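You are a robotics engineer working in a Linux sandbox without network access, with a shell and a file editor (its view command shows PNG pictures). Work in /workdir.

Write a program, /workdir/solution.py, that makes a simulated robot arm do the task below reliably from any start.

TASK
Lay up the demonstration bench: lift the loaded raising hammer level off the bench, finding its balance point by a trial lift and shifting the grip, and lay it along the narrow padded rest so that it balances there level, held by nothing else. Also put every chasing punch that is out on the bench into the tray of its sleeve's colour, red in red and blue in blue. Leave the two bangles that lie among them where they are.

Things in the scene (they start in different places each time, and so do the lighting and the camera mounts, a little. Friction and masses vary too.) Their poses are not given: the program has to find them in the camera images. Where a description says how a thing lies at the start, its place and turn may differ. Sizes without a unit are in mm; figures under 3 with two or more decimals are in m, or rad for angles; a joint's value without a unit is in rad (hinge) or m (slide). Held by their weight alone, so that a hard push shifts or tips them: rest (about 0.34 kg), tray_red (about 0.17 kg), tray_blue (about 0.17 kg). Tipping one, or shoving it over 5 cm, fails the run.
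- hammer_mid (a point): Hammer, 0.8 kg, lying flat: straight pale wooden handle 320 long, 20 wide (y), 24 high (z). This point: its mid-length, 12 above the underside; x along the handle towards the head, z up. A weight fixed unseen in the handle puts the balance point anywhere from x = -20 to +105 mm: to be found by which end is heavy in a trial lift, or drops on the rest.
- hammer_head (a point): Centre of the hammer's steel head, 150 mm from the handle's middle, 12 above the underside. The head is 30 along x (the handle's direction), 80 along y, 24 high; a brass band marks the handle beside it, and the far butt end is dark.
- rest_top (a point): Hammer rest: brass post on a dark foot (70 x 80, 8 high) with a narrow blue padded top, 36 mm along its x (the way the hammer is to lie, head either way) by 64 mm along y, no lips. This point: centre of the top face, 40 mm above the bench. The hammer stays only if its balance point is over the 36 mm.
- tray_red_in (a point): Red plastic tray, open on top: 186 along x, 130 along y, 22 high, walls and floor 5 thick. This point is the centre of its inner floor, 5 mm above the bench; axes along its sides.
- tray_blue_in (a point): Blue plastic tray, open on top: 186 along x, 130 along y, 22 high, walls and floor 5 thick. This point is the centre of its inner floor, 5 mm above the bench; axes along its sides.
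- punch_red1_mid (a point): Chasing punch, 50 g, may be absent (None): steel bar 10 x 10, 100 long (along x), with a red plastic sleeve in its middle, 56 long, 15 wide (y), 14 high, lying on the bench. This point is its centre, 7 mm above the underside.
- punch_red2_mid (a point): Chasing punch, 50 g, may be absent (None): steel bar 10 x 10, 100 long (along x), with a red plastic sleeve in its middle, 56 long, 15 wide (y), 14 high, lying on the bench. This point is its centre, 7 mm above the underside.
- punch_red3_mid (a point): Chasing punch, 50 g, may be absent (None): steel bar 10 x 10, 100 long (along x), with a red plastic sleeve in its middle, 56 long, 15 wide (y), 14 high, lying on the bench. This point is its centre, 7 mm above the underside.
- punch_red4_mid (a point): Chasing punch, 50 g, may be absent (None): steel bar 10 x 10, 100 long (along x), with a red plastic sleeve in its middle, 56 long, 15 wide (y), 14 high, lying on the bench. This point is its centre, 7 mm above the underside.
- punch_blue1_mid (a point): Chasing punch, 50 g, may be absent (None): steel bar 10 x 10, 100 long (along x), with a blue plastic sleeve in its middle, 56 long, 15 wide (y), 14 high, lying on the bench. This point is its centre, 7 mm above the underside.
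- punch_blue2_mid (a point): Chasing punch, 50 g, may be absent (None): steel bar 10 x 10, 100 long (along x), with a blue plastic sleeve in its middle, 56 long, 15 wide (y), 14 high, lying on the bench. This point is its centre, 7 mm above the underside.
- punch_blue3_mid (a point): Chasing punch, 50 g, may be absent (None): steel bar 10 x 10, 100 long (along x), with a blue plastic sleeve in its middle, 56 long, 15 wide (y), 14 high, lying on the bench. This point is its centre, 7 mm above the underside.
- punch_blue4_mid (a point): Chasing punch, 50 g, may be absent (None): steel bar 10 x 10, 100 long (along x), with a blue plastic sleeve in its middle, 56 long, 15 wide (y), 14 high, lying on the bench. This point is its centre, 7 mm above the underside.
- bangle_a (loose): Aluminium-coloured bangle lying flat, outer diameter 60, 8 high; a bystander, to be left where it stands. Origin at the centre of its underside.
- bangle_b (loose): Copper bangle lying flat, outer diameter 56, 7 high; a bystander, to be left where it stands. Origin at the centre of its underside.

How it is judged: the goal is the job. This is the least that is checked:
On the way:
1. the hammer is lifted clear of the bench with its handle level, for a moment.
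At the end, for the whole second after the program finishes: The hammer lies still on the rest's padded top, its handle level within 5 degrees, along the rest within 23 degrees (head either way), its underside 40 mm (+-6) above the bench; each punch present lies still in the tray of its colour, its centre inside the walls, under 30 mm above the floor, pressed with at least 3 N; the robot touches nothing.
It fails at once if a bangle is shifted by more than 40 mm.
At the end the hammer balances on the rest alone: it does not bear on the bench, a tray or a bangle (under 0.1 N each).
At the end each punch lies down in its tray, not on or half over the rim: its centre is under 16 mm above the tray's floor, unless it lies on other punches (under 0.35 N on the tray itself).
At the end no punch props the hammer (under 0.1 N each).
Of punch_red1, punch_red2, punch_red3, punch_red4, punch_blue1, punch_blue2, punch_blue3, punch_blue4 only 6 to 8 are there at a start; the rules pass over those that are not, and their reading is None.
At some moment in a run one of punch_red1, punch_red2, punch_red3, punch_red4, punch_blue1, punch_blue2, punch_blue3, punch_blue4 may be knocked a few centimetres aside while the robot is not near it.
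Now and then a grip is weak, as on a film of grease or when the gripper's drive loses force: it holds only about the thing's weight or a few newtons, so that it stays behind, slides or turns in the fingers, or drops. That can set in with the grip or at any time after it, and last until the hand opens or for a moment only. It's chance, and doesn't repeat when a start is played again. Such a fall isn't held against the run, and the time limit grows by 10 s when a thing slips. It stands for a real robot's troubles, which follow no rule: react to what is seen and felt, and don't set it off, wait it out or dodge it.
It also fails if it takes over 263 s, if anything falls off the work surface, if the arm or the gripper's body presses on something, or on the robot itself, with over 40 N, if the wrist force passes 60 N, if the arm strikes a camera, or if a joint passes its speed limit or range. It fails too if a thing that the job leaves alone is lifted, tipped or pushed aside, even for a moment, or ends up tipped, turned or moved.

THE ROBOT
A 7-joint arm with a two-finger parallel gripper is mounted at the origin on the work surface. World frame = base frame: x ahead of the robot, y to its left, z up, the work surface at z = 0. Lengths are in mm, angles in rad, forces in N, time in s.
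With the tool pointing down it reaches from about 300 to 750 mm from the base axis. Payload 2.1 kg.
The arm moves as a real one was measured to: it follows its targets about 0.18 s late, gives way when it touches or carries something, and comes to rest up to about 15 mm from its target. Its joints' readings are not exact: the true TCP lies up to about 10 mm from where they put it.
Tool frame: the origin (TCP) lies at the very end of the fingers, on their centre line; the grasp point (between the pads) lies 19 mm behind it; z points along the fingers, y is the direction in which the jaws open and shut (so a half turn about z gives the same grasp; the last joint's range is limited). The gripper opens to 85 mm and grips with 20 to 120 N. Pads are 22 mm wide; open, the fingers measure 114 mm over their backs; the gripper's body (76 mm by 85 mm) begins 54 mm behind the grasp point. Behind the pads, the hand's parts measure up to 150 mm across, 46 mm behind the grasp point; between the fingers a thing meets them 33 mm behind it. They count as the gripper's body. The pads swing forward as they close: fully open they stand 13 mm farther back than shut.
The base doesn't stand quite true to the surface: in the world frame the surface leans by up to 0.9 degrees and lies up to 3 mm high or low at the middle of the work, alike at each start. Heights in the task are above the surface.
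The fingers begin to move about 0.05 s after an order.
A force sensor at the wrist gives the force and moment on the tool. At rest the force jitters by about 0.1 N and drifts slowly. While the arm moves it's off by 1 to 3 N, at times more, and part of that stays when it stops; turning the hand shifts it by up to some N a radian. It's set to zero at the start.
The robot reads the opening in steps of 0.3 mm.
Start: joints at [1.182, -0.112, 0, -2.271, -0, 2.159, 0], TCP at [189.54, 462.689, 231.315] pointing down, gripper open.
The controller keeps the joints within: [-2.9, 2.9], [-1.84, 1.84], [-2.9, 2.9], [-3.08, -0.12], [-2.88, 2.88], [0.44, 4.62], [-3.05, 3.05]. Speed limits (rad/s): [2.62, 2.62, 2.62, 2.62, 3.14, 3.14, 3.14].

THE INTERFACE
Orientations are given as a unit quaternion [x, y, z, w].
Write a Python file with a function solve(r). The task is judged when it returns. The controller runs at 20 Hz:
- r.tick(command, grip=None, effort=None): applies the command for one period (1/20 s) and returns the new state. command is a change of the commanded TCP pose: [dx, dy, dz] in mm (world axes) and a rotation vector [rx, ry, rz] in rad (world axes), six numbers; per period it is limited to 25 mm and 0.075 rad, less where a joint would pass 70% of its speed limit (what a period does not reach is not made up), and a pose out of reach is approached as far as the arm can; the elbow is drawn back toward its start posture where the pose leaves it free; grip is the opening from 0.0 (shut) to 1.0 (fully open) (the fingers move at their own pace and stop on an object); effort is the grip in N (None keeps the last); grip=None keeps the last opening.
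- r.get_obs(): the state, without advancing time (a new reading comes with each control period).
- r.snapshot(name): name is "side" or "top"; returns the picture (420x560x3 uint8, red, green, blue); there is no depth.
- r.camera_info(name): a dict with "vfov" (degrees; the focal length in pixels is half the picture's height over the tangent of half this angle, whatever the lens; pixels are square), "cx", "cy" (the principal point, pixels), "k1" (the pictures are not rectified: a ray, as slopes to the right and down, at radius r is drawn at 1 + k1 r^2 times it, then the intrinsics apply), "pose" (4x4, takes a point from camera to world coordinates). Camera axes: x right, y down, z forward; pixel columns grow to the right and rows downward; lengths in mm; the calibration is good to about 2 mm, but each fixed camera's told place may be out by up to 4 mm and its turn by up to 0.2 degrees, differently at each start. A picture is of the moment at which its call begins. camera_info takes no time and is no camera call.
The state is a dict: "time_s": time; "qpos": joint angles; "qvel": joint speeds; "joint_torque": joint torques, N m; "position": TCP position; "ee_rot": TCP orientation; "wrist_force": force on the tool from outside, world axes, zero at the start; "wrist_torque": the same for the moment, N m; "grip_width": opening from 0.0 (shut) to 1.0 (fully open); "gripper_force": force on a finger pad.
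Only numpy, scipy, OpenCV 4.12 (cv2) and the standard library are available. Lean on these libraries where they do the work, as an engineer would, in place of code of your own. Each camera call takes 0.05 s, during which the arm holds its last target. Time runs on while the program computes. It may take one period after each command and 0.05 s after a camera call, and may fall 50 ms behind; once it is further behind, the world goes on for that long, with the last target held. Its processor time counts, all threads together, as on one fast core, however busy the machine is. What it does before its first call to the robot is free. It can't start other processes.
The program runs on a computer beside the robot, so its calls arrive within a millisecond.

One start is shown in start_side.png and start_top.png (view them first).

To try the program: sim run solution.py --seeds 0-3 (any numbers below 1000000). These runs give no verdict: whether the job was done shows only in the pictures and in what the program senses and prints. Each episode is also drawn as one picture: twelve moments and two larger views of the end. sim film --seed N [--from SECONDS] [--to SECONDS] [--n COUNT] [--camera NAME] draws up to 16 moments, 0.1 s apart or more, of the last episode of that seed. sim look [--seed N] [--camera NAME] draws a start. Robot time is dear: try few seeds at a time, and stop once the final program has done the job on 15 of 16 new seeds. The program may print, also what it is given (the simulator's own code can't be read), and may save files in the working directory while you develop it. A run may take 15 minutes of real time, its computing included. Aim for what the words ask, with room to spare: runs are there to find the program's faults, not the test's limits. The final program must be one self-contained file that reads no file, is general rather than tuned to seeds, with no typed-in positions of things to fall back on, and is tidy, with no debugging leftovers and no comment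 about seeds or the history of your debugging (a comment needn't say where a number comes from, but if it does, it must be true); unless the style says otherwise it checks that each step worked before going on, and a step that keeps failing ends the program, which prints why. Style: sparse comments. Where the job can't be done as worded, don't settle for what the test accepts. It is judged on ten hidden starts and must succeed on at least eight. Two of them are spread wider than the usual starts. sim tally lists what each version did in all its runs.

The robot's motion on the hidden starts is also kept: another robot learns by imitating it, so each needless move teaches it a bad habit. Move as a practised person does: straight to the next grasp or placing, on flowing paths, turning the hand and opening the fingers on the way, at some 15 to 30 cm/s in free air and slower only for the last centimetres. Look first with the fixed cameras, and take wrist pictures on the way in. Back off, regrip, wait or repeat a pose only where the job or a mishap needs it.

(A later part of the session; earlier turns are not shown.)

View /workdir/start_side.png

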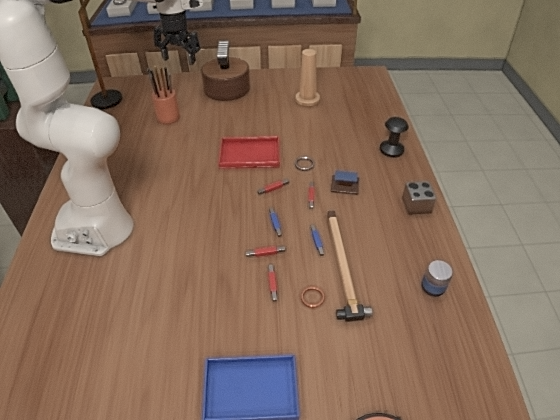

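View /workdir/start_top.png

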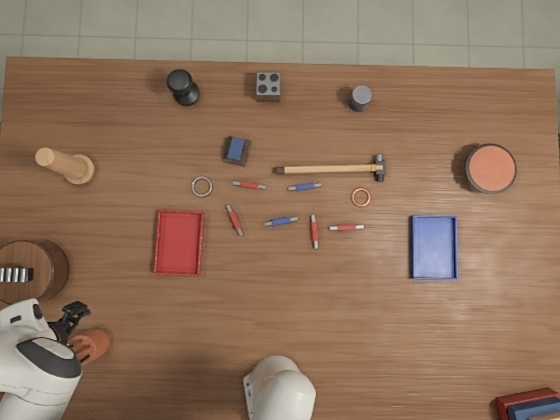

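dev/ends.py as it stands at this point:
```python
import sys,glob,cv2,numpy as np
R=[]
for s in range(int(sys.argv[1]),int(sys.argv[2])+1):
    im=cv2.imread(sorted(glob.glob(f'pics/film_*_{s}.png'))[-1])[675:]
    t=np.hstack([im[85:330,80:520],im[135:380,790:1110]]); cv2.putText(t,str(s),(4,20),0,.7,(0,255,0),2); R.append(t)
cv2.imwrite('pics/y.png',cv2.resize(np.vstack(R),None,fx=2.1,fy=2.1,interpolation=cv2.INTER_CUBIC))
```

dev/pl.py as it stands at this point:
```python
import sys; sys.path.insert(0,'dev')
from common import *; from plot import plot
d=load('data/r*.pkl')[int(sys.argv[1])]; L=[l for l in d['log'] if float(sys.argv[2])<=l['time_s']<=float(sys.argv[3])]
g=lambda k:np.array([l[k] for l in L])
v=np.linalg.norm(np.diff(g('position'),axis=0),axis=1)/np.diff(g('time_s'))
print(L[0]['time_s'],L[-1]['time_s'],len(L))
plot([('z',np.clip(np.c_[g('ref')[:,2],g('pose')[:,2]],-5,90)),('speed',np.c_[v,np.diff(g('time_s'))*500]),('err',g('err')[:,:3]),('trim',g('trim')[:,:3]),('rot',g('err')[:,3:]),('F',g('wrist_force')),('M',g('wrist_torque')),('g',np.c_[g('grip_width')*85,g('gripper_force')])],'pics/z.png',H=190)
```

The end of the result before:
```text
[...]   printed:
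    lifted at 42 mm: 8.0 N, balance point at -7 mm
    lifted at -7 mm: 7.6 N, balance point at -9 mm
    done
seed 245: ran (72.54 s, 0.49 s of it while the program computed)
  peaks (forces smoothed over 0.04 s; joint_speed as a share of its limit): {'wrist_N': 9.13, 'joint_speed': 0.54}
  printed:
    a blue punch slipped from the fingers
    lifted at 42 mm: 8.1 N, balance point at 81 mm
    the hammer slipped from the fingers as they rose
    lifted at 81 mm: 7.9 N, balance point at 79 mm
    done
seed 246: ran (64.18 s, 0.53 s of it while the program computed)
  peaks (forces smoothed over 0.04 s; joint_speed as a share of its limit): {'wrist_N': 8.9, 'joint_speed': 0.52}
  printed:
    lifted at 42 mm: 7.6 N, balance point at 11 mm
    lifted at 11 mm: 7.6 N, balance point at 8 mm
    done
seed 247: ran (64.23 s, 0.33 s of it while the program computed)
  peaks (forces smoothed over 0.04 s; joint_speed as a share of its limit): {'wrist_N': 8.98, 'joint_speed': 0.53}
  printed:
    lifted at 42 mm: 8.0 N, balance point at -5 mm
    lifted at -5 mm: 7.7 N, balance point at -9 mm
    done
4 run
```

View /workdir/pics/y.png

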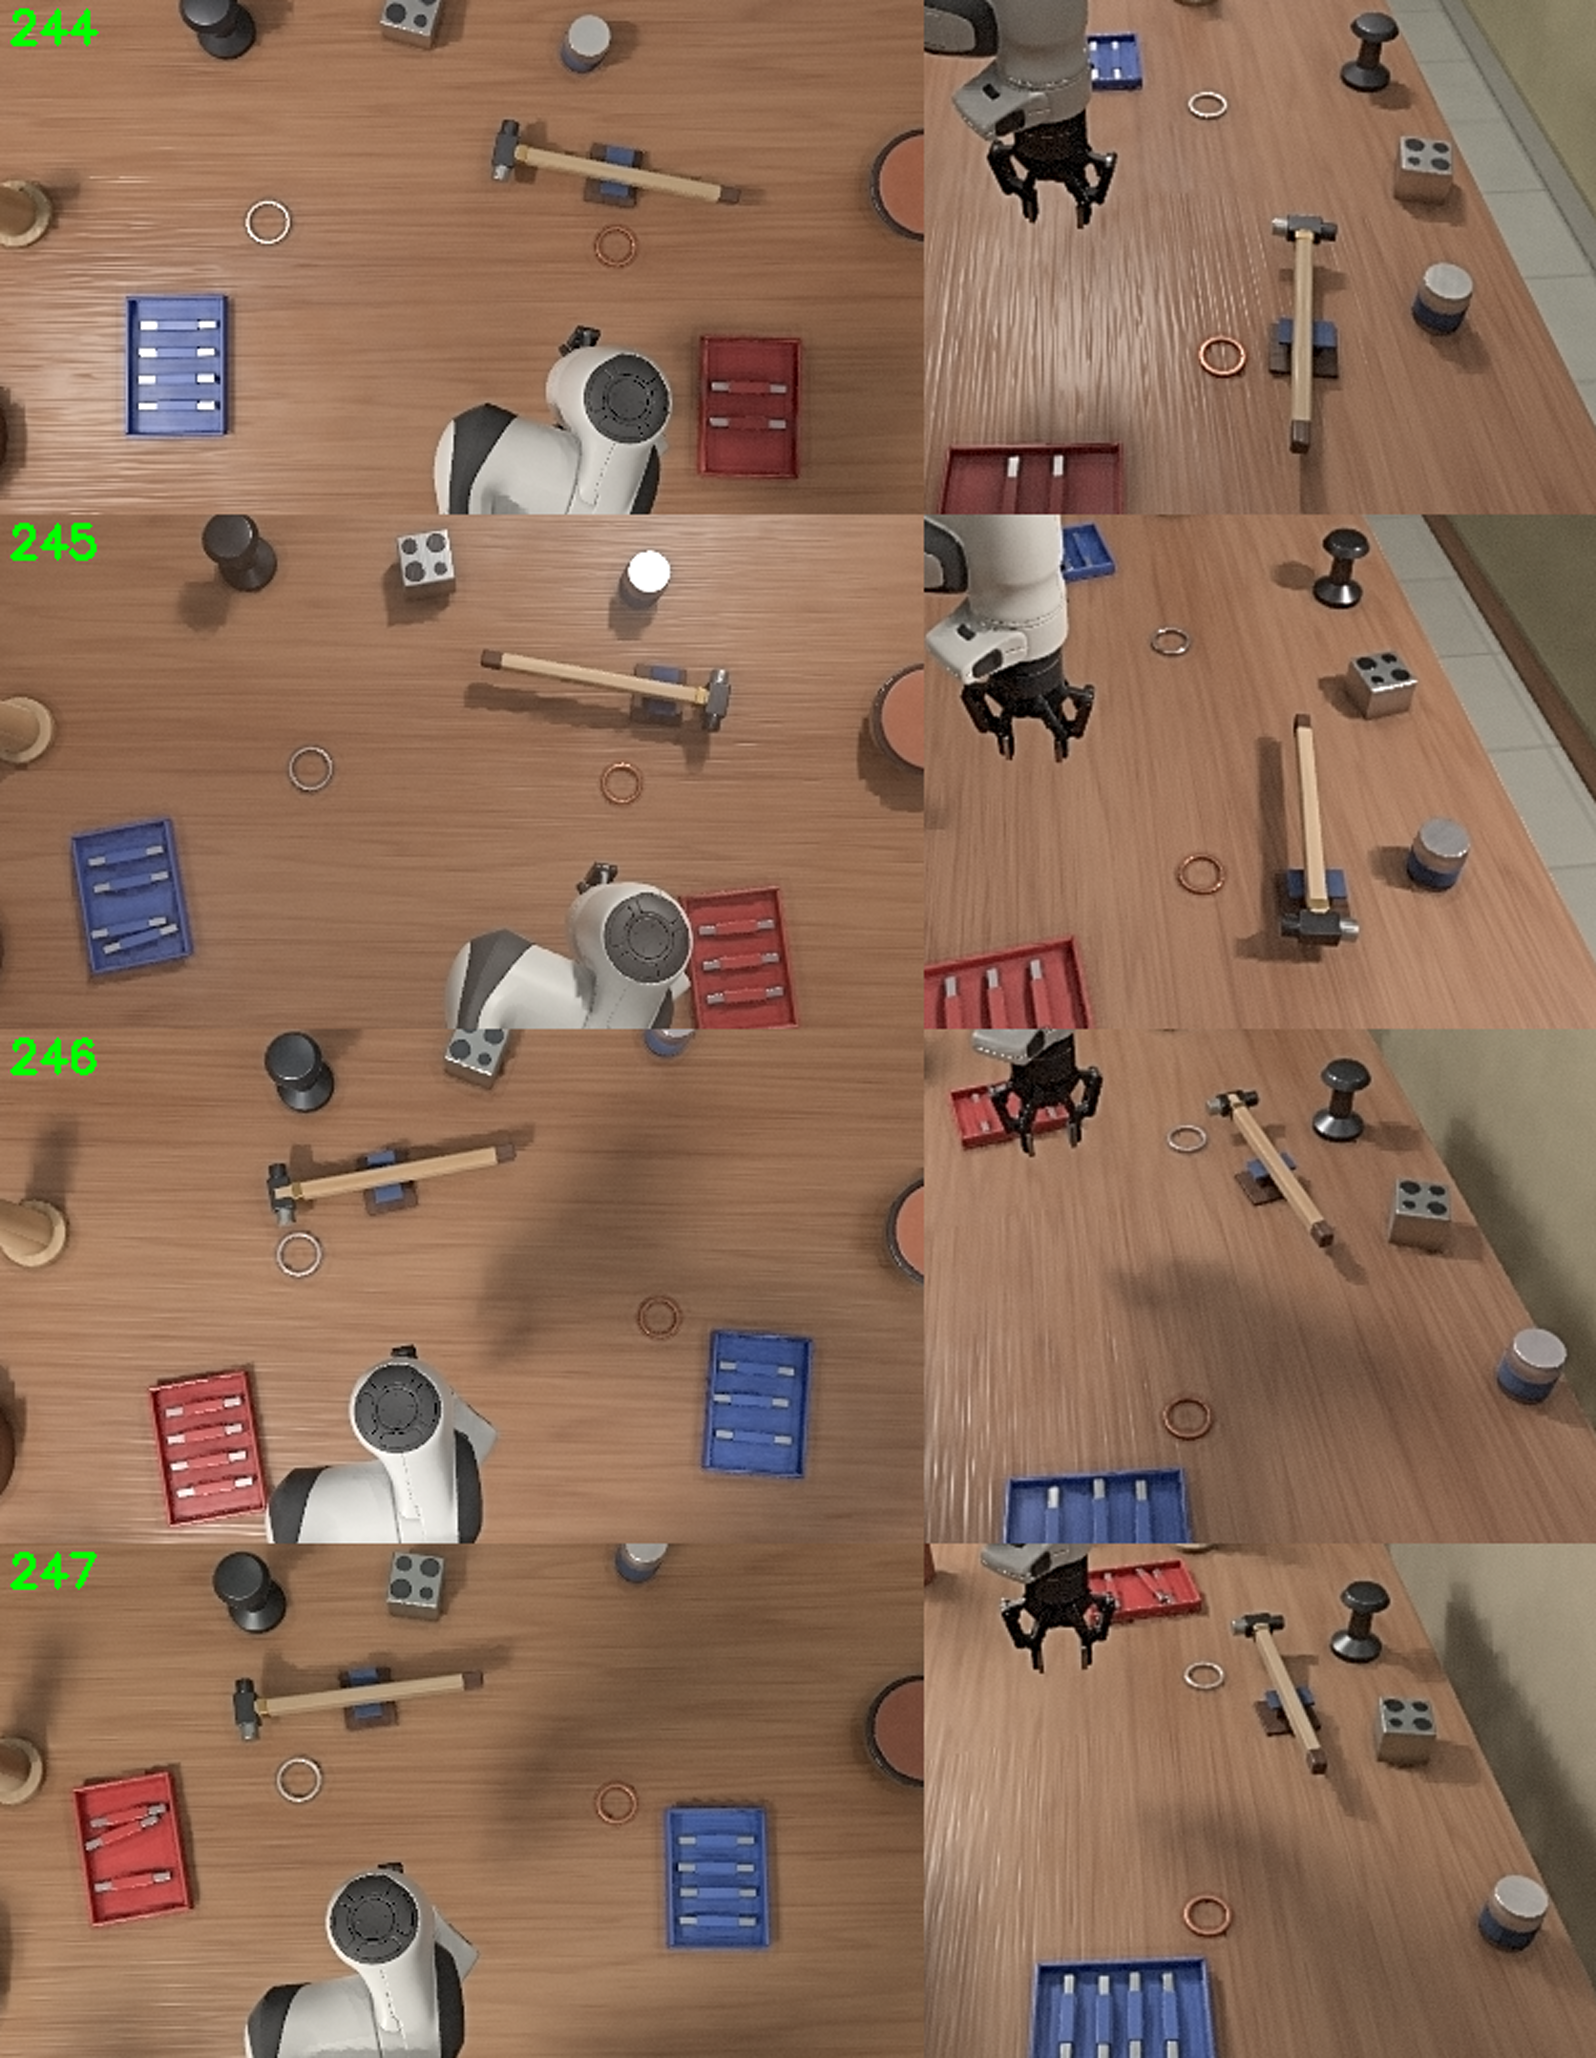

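```bash
cd /workdir; sim run solution.py --seeds 248-251 | grep -v drawn; python3 dev/ends.py 248 251
```

View /workdir/pics/y.png

```text
seed 248: ran (63.68 s, 0.38 s of it while the program computed)
  peaks (forces smoothed over 0.04 s; joint_speed as a share of its limit): {'wrist_N': 9.44, 'joint_speed': 0.5}
  printed:
    the hammer slipped from the fingers as they rose
    lifted at 42 mm: 8.3 N, balance point at 10 mm
    lifted at 10 mm: 7.9 N, balance point at 9 mm
    done
seed 249: ran (58.78 s, 0.43 s of it while the program computed)
  peaks (forces smoothed over 0.04 s; joint_speed as a share of its limit): {'wrist_N': 8.66, 'joint_speed': 0.41}
  printed:
    a red punch slipped from the fingers
    lifted at 42 mm: 7.4 N, balance point at 3 mm
    lifted at 3 mm: 7.6 N, balance point at 3 mm
    done
seed 250: ran (71.39 s, 0.49 s of it while the program computed)
  peaks (forces smoothed over 0.04 s; joint_speed as a share of its limit): {'wrist_N': 9.63, 'joint_speed': 0.5}
  printed:
    lifted at 42 mm: 8.6 N, balance point at 26 mm
    lifted at 26 mm: 8.1 N, balance point at 24 mm
    done
seed 251: ran (52.96 s, 0.21 s of it while the program computed)
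  peaks (forces smoothed over 0.04 s; joint_speed as a share of its limit): {'wrist_N': 9.61, 'joint_speed': 0.5}
  printed:
    a red punch slipped from the fingers
    lifted at 42 mm: 8.1 N, balance point at 45 mm
    done
4 run
```

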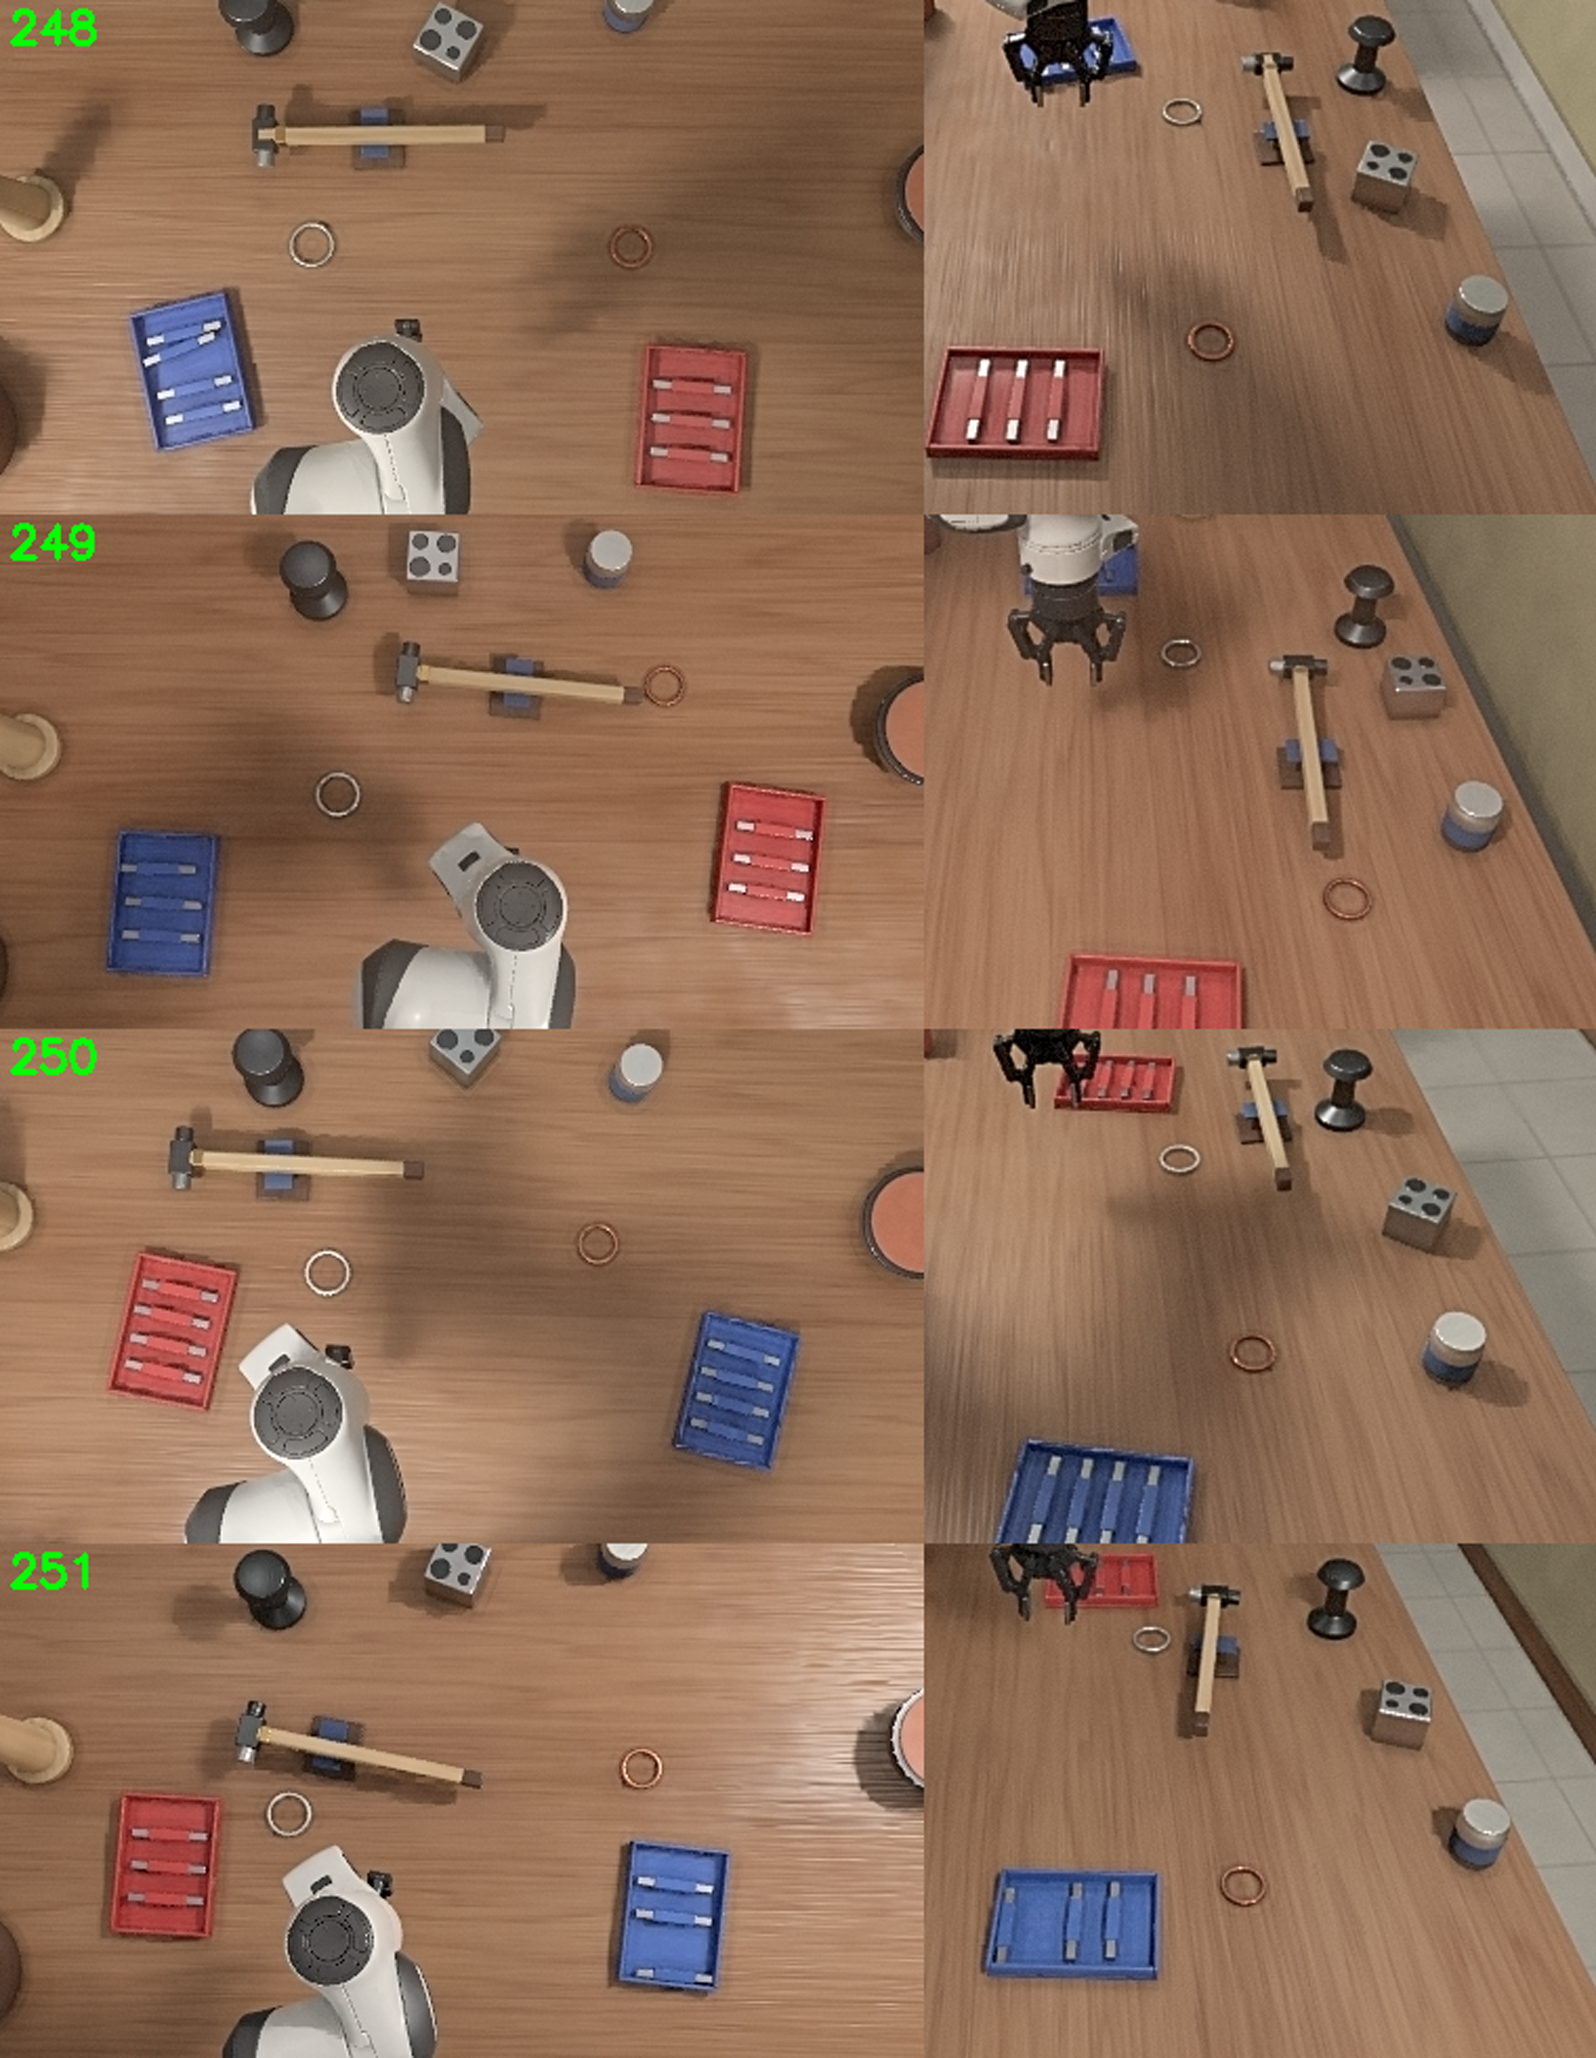

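```bash
cd /workdir; sim run solution.py --seeds 252-255 | grep -v drawn; python3 dev/ends.py 252 255; md5sum solution.py; sim tally | tail -25
```

View /workdir/pics/y.png

```text
seed 252: ran (87.66 s, 0.26 s of it while the program computed)
  peaks (forces smoothed over 0.04 s; joint_speed as a share of its limit): {'wrist_N': 19.2, 'joint_speed': 0.48}
  printed:
    missed a red punch
    missed a blue punch
    missed a blue punch
    missed a red punch
    missed a red punch
    missed a blue punch
    missed a blue punch
    missed a red punch
    missed a red punch
    missed a blue punch
    missed a blue punch
    missed a red punch
    stopped: a red punch could not be put into its tray
seed 253: ran (65.48 s, 0.57 s of it while the program computed)
  peaks (forces smoothed over 0.04 s; joint_speed as a share of its limit): {'wrist_N': 9.23, 'joint_speed': 0.57}
  printed:
    a blue punch slipped from the fingers
    lifted at 42 mm: 7.9 N, balance point at 5 mm
    lifted at 5 mm: 7.9 N, balance point at 5 mm
    done
seed 254: ran (63.96 s, 0.61 s of it while the program computed)
  peaks (forces smoothed over 0.04 s; joint_speed as a share of its limit): {'wrist_N': 9.32, 'joint_speed': 0.53}
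  printed:
    lifted at 42 mm: 8.2 N, balance point at 79 mm
    lifted at 79 mm: 7.9 N, balance point at 78 mm
    done
seed 255: ran (70.12 s, 0.42 s of it while the program computed)
  peaks (forces smoothed over 0.04 s; joint_speed as a share of its limit): {'wrist_N': 9.23, 'joint_speed': 0.54}
  printed:
    lifted at 42 mm: 8.1 N, balance point at -5 mm
    lifted at -5 mm: 8.1 N, balance point at -7 mm
    done
4 run
3b9006e5dd7d6ade6b93277921b244ce  solution.py
versions 1-4: 23 runs
version 5, dev/logged.py: 2 runs, on seeds 1-2; peak wrist force 13 N, highest fall 2 mm, largest shift of a thing to be left alone 0 mm
version 6, dev/logged.py: 4 runs, on seeds 3-6; peak wrist force 9 N, highest fall 0 mm, largest shift of a thing to be left alone 0 mm
version 7, dev/logged.py: 4 runs, on seeds 5-8; peak wrist force 10 N, highest fall 0 mm, largest shift of a thing to be left alone 0 mm
version 8, dev/logged.py: 2 runs, on seeds 9-10; peak wrist force 15 N, highest fall 53 mm, largest shift of a thing to be left alone 0 mm
version 9, dev/logged.py: 2 runs, on seeds 10-11; peak wrist force 10 N, highest fall 19 mm, largest shift of a thing to be left alone 0 mm
version 10, dev/probe.py: 41 runs, on seeds 100-139,230; peak wrist force 0 N, highest fall 0 mm, largest shift of a thing to be left alone 0 mm
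version 11, dev/logged.py: 4 runs, on seeds 200-203; peak wrist force 9 N, highest fall 2 mm, largest shift of a thing to be left alone 0 mm
version 12, solution.py: 4 runs, on seeds 210-213; peak wrist force 9 N, highest fall 2 mm, largest shift of a thing to be left alone 0 mm
version 13, solution.py: 12 runs, on seeds 220-231; peak wrist force 17 N, highest fall 2 mm, largest shift of a thing to be left alone 3 mm
version 14, dev/logged.py: 1 runs, on seeds 230; peak wrist force 19 N, highest fall 2 mm, largest shift of a thing to be left alone 0 mm
version 15, dev/logged.py: 1 runs, on seeds 230; peak wrist force 12 N, highest fall 0 mm, largest shift of a thing to be left alone 0 mm
version 16, solution.py as it stands: 16 runs, on seeds 240-255; peak wrist force 19 N, highest fall 0 mm, largest shift of a thing to be left alone 0 mm
```

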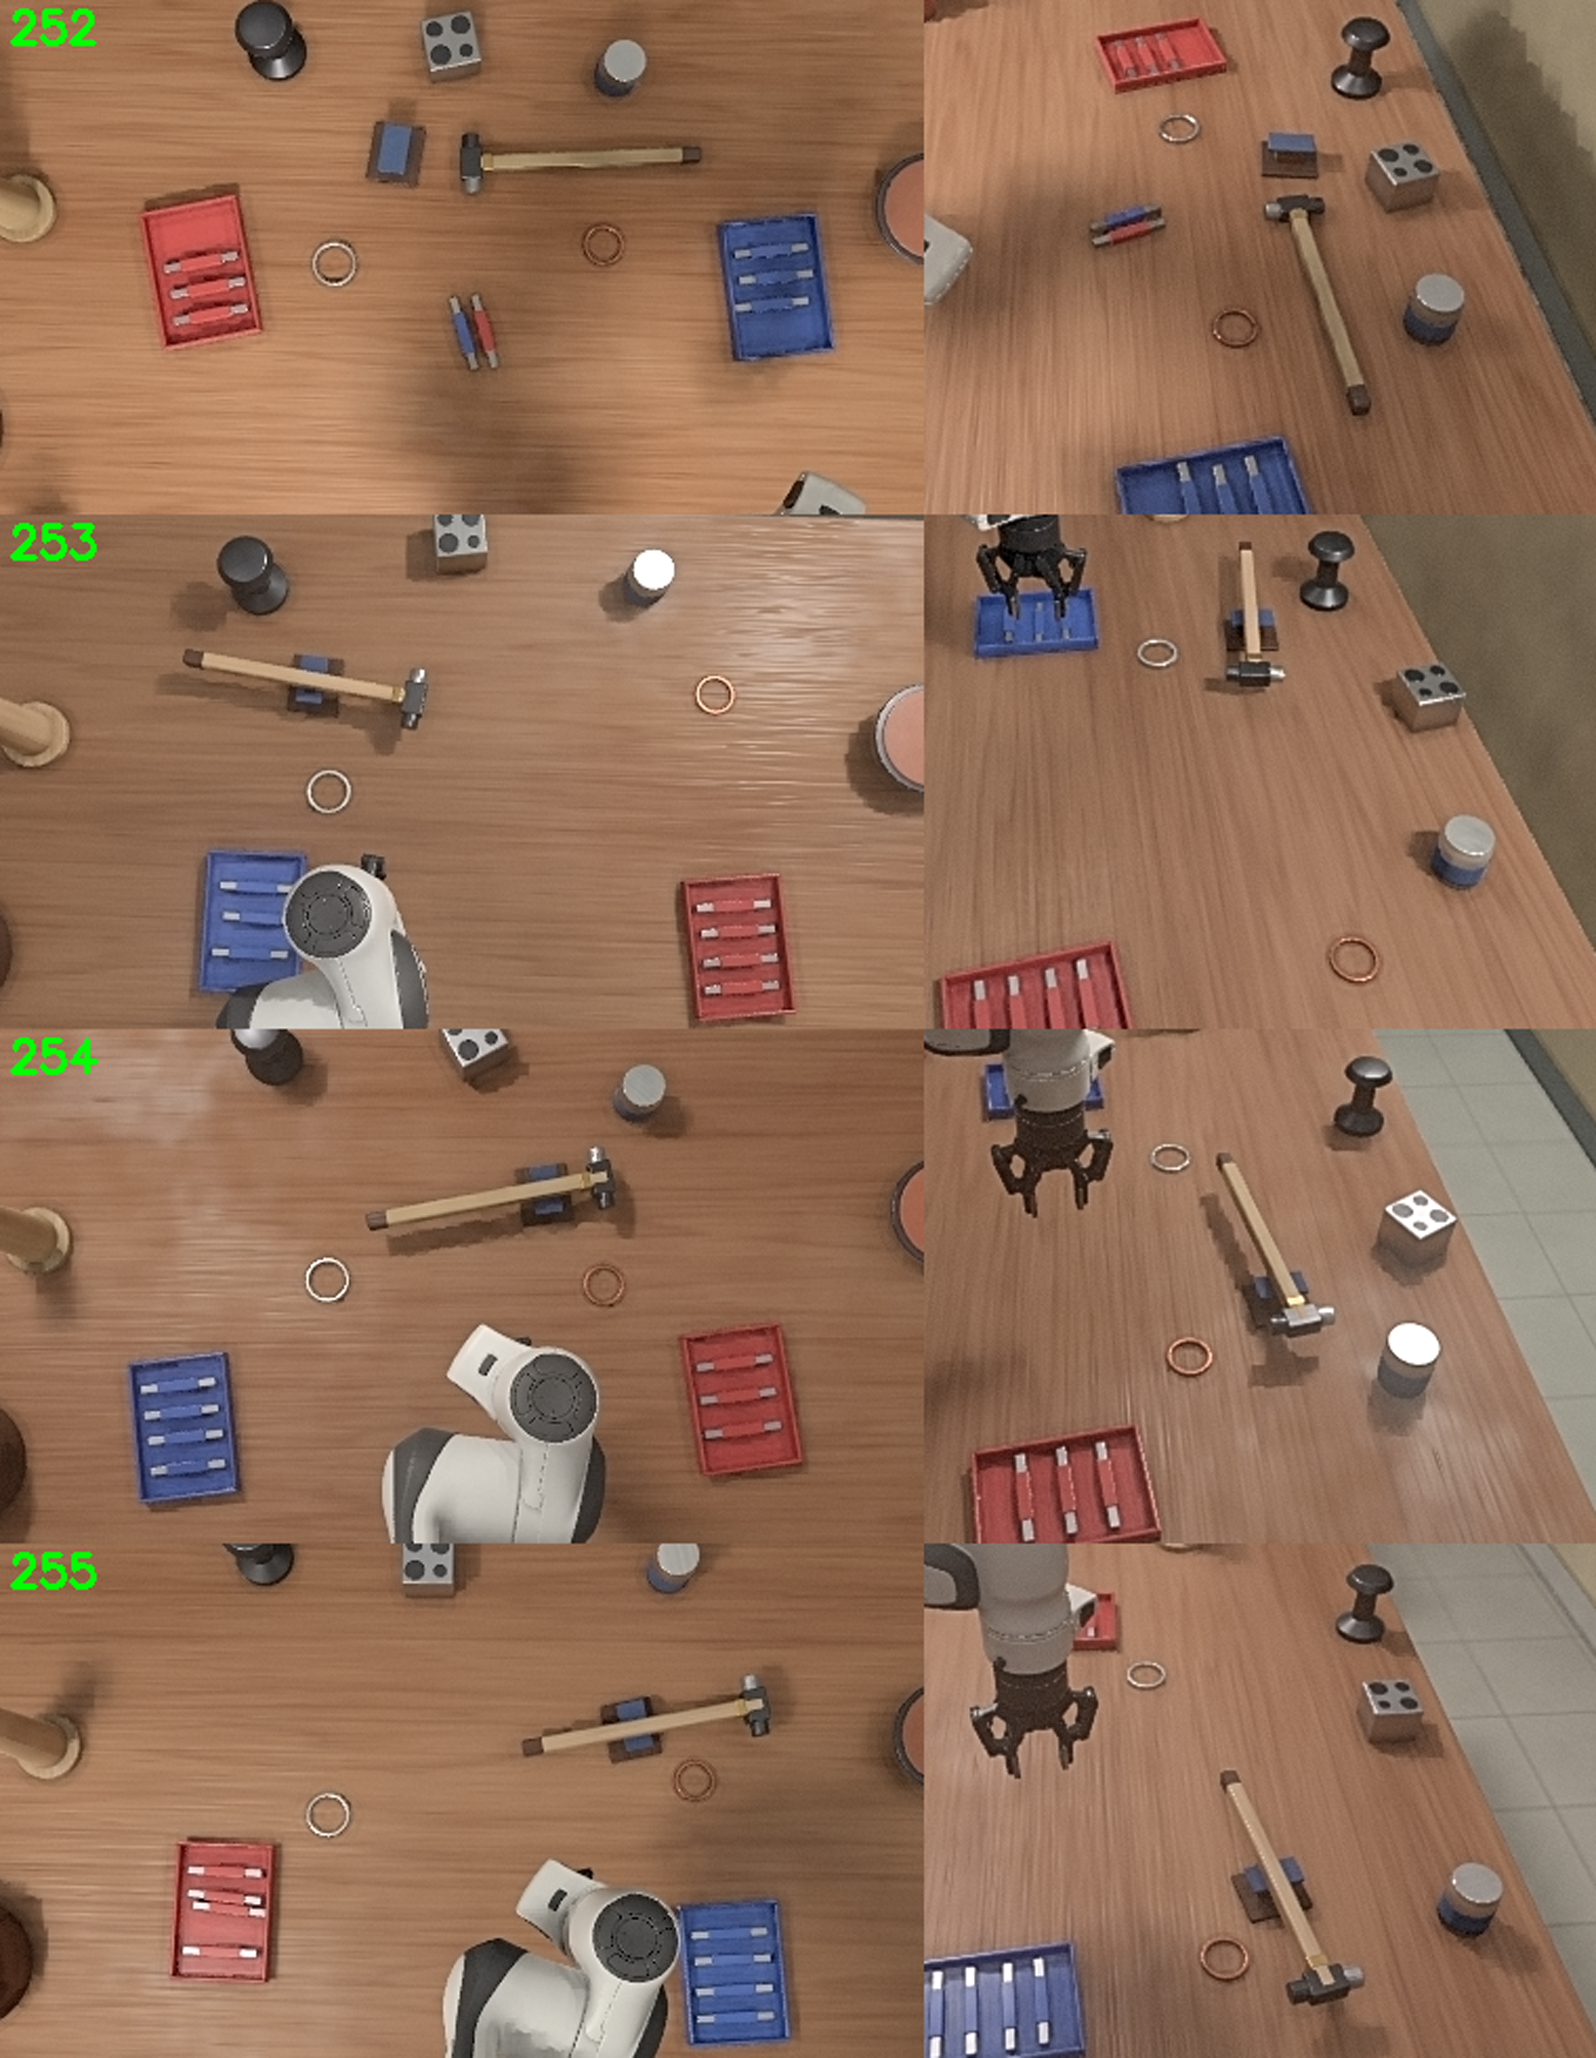

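```bash
cd /workdir; sim film --seed 252 --camera top --from 0 --to 30 --n 12; python3 - <<'E'
import cv2,glob,numpy as np
T=[]
for s in range(220,232):
    im=cv2.imread(glob.glob(f'pics/film_89_{s}.png')[0] if glob.glob(f'pics/film_89_{s}.png') else sorted(glob.glob(f'pics/film_*_{s}.png'))[0])
    a,b=im[:225,:300],im[450:675,900:1200]
    t=np.clip(128+2*(b.astype(int)-a),0,255).astype(np.uint8)[50:200,110:270]
    t=cv2.resize(t,None,fx=3,fy=3,interpolation=cv2.INTER_CUBIC); cv2.putText(t,str(s),(4,20),0,.7,(0,255,0),2); T.append(t)
cv2.imwrite('pics/z.png',np.vstack([np.hstack(T[k:k+4]) for k in (0,4,8)]))
E
ls -t pics/part_* | head -1; ls pics/film_*_230.png; grep -nE "open\(|seed|debug|pickle" solution.py; wc -l solution.py
```

View /workdir/pics/z.png

```text
picture: /workdir/pics/part_1_252.png
pics/part_1_252.png
pics/film_100_230.png
pics/film_97_230.png
pics/film_99_230.png
1101 solution.py
```

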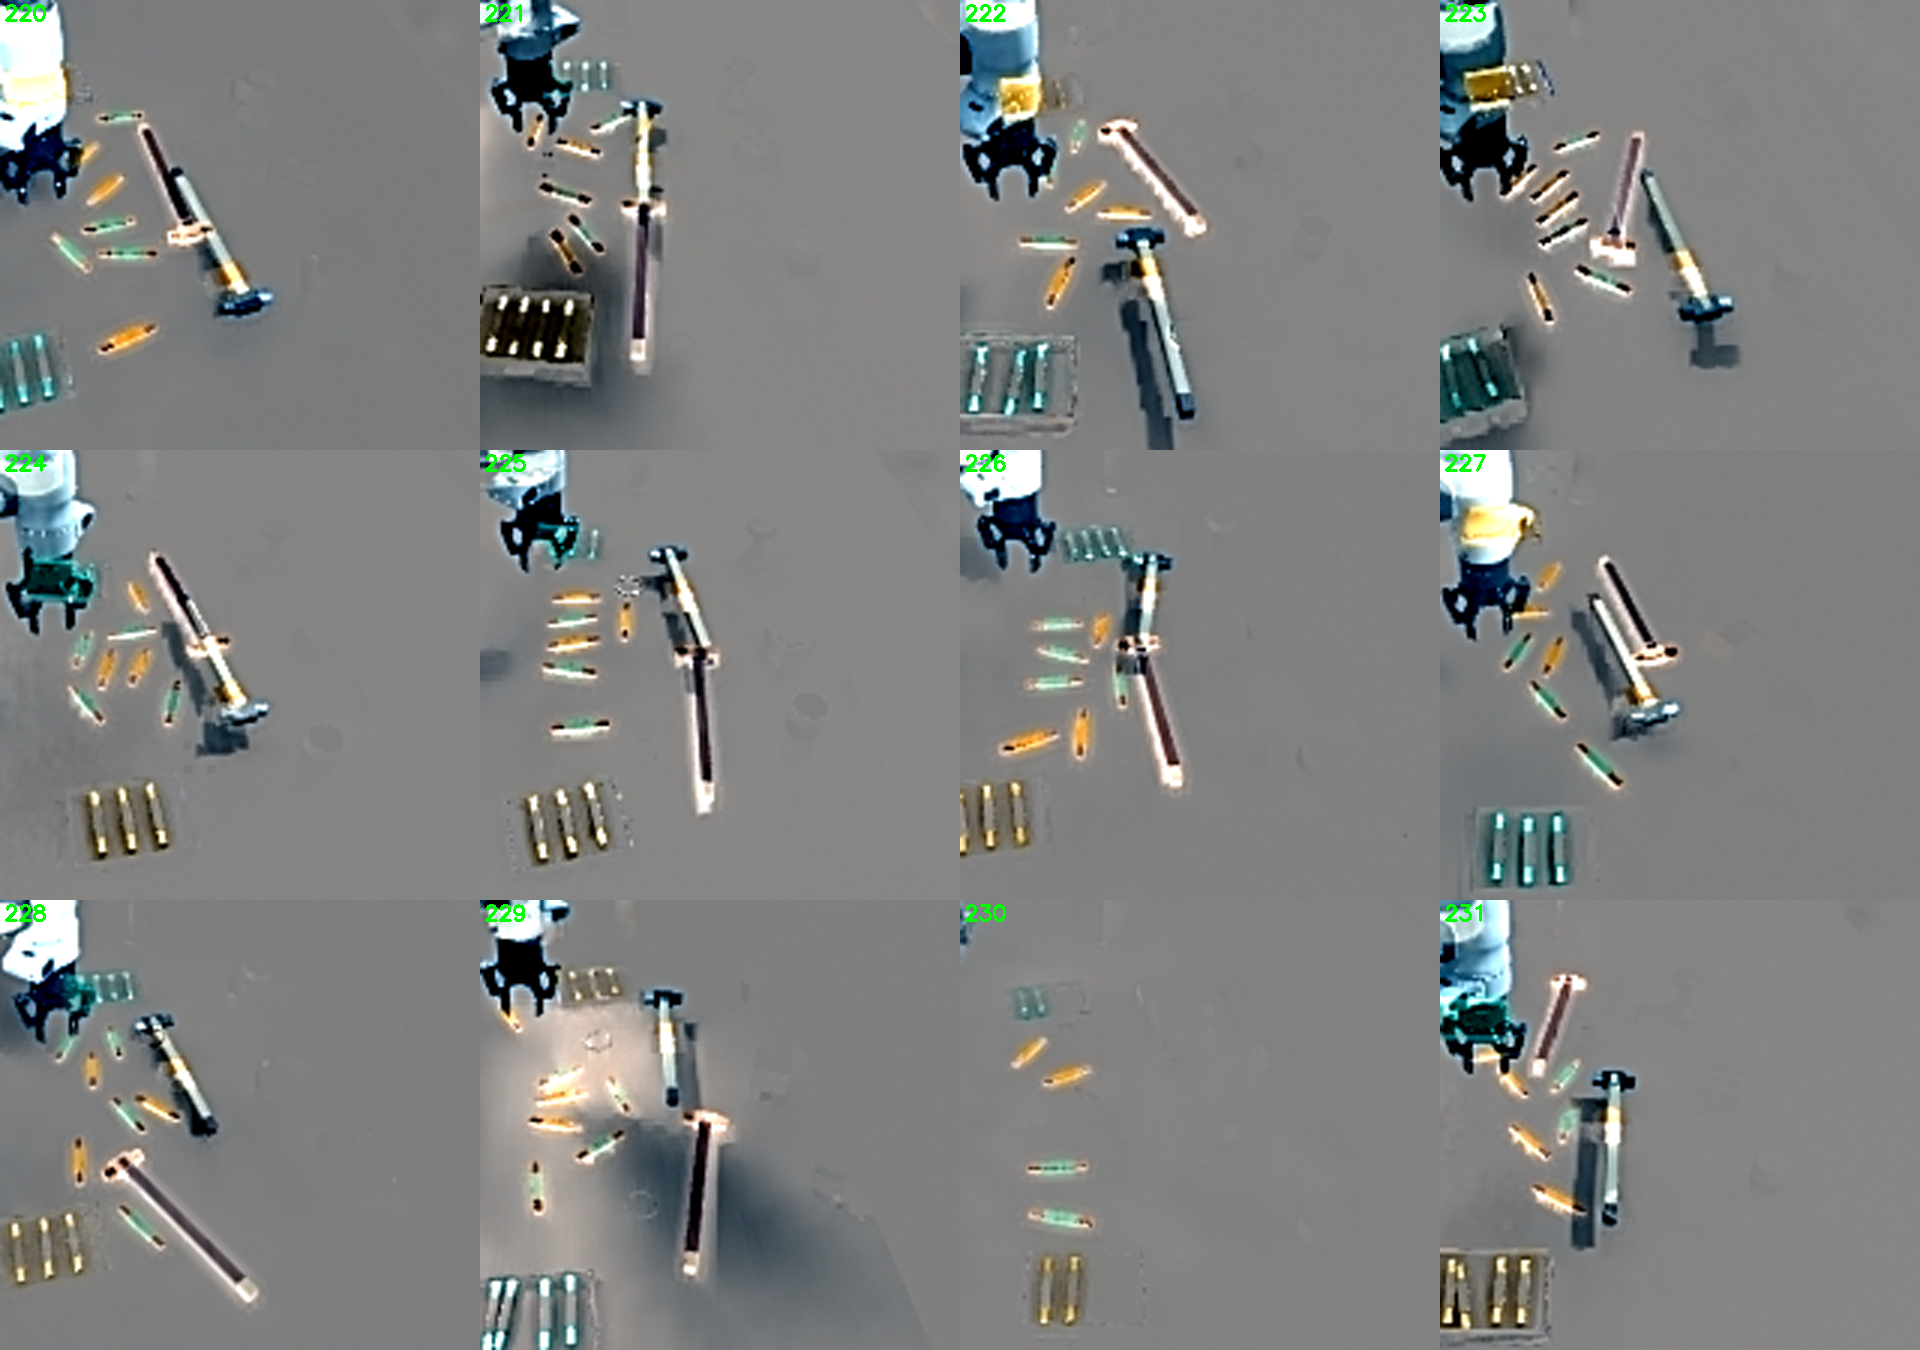

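```bash
cd /workdir; sim film --seed 225 --camera top --from 0 --to 45 --n 16; python3 - <<'E'
import cv2,glob,numpy as np,os
im=cv2.imread(max(glob.glob('pics/part_*_225.png'),key=os.path.getmtime))
T=[cv2.resize(im[r*225:(r+1)*225,c*300:(c+1)*300][75:145,85:175],None,fx=5,fy=5,interpolation=cv2.INTER_CUBIC) for r in range(4) for c in range(4)]
cv2.imwrite('pics/z.png',np.vstack([np.hstack(T[k:k+4]) for k in range(0,16,4)]))
E
```

View /workdir/pics/z.png

View /workdir/pics/part_1_252.png

```text
picture: /workdir/pics/part_2_225.png
```

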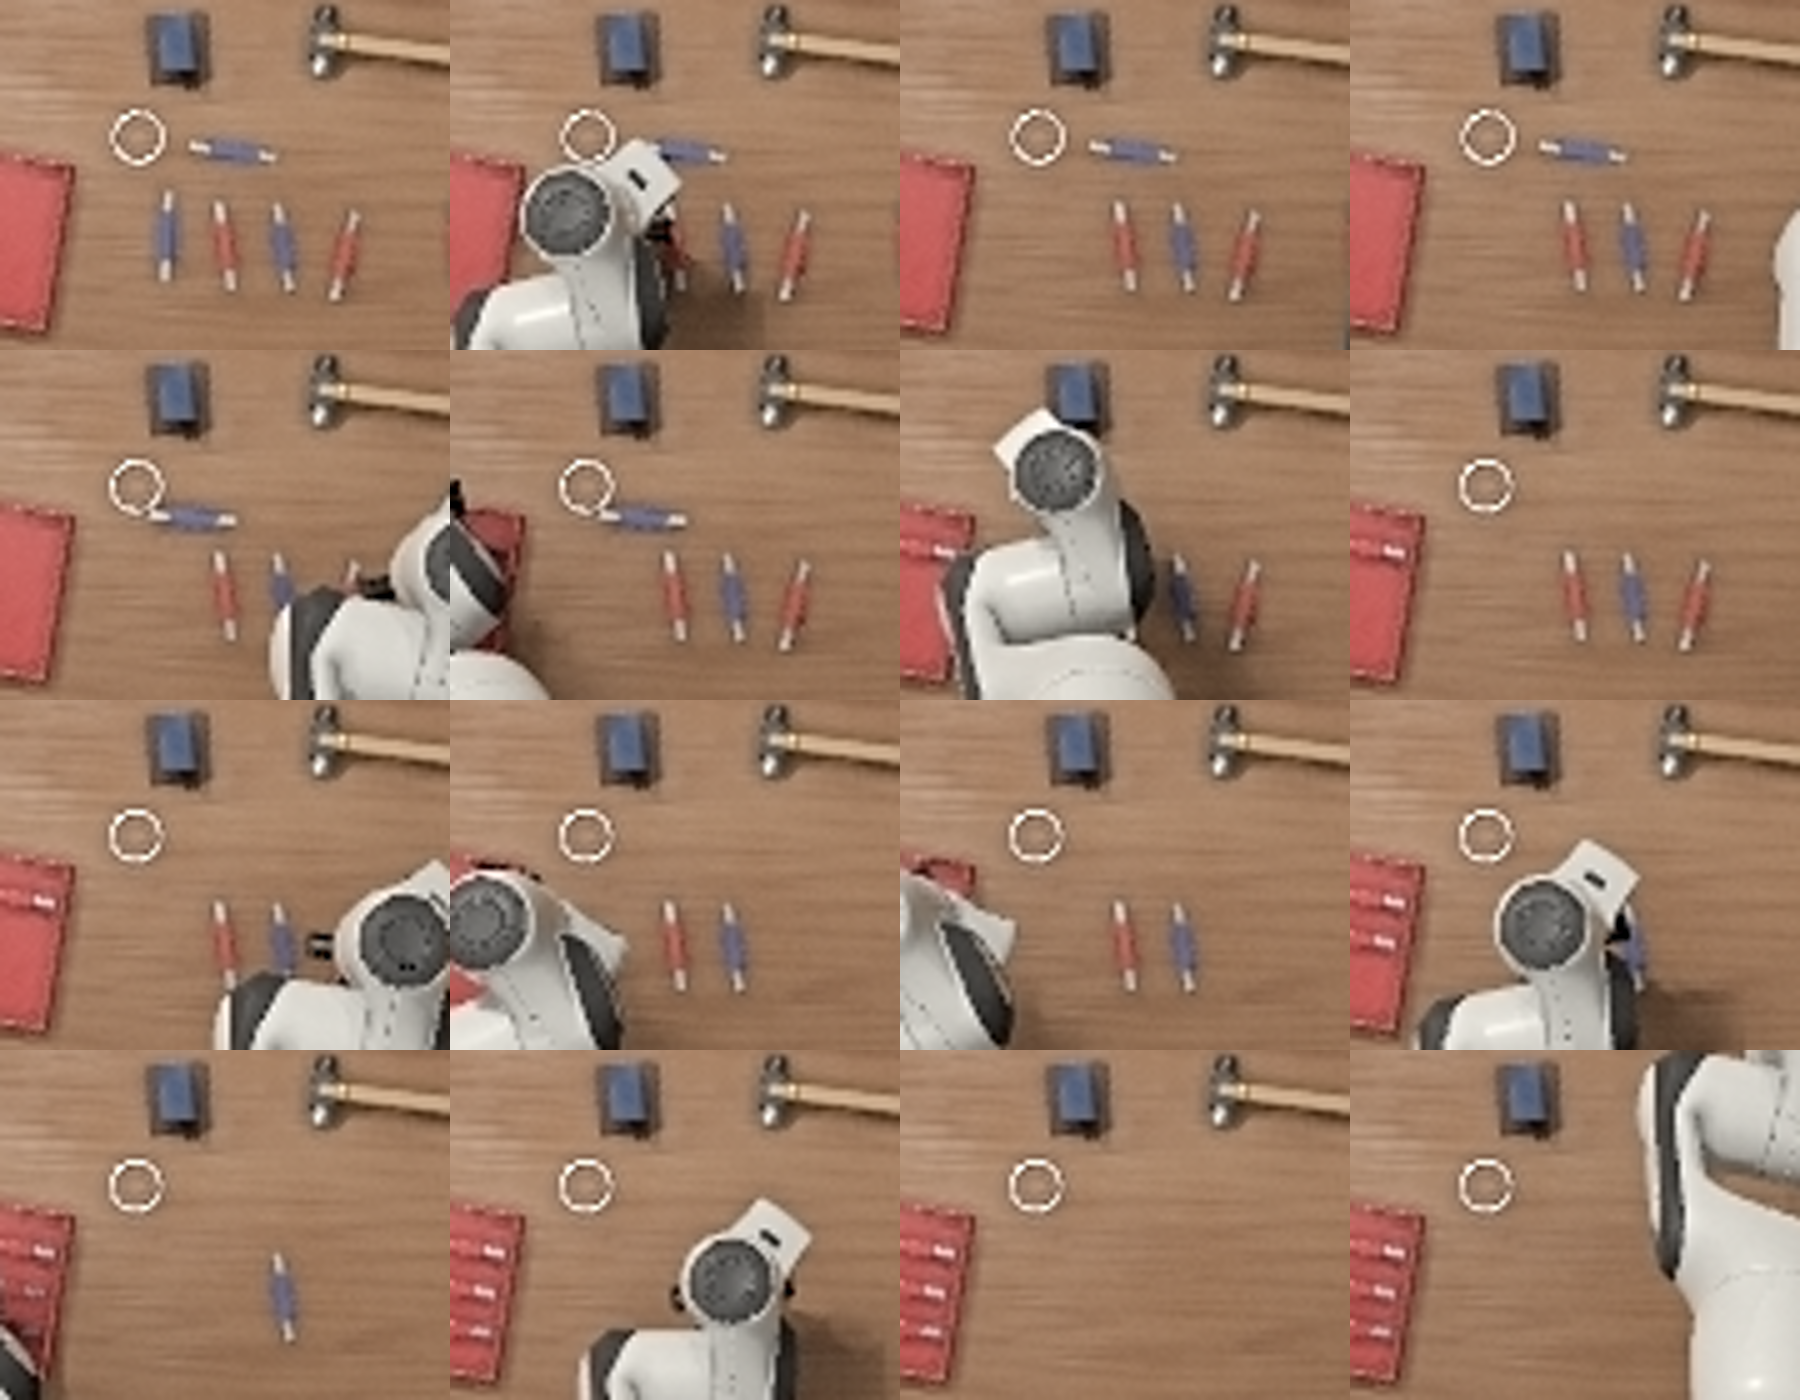

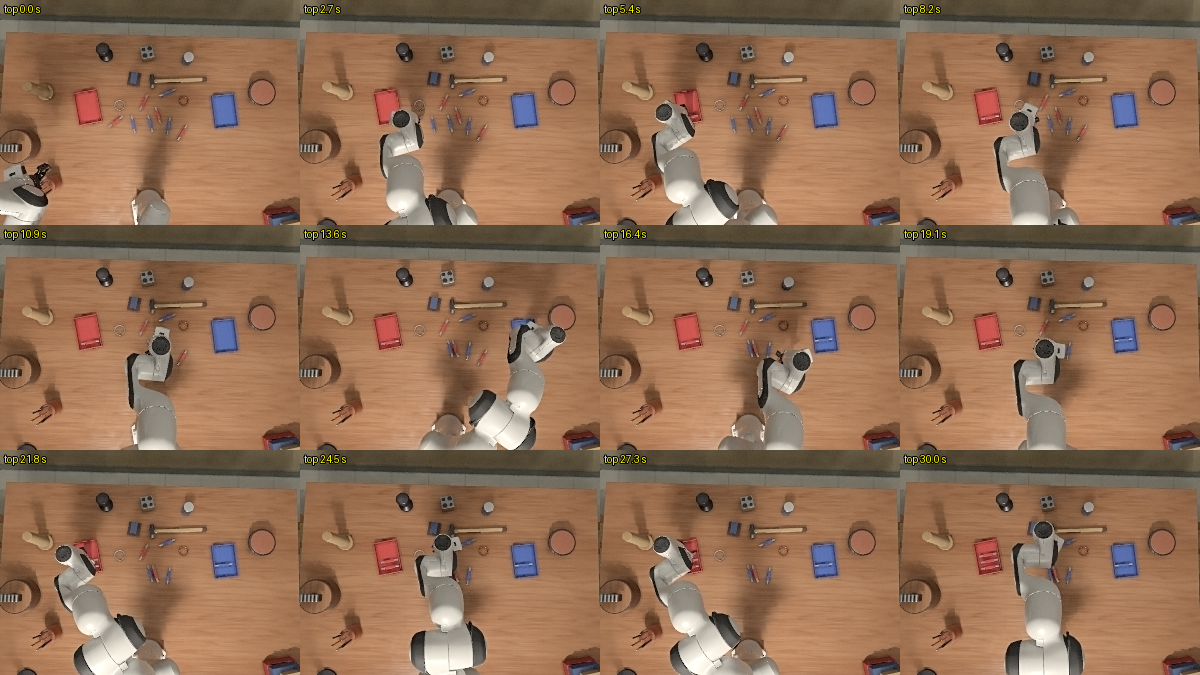

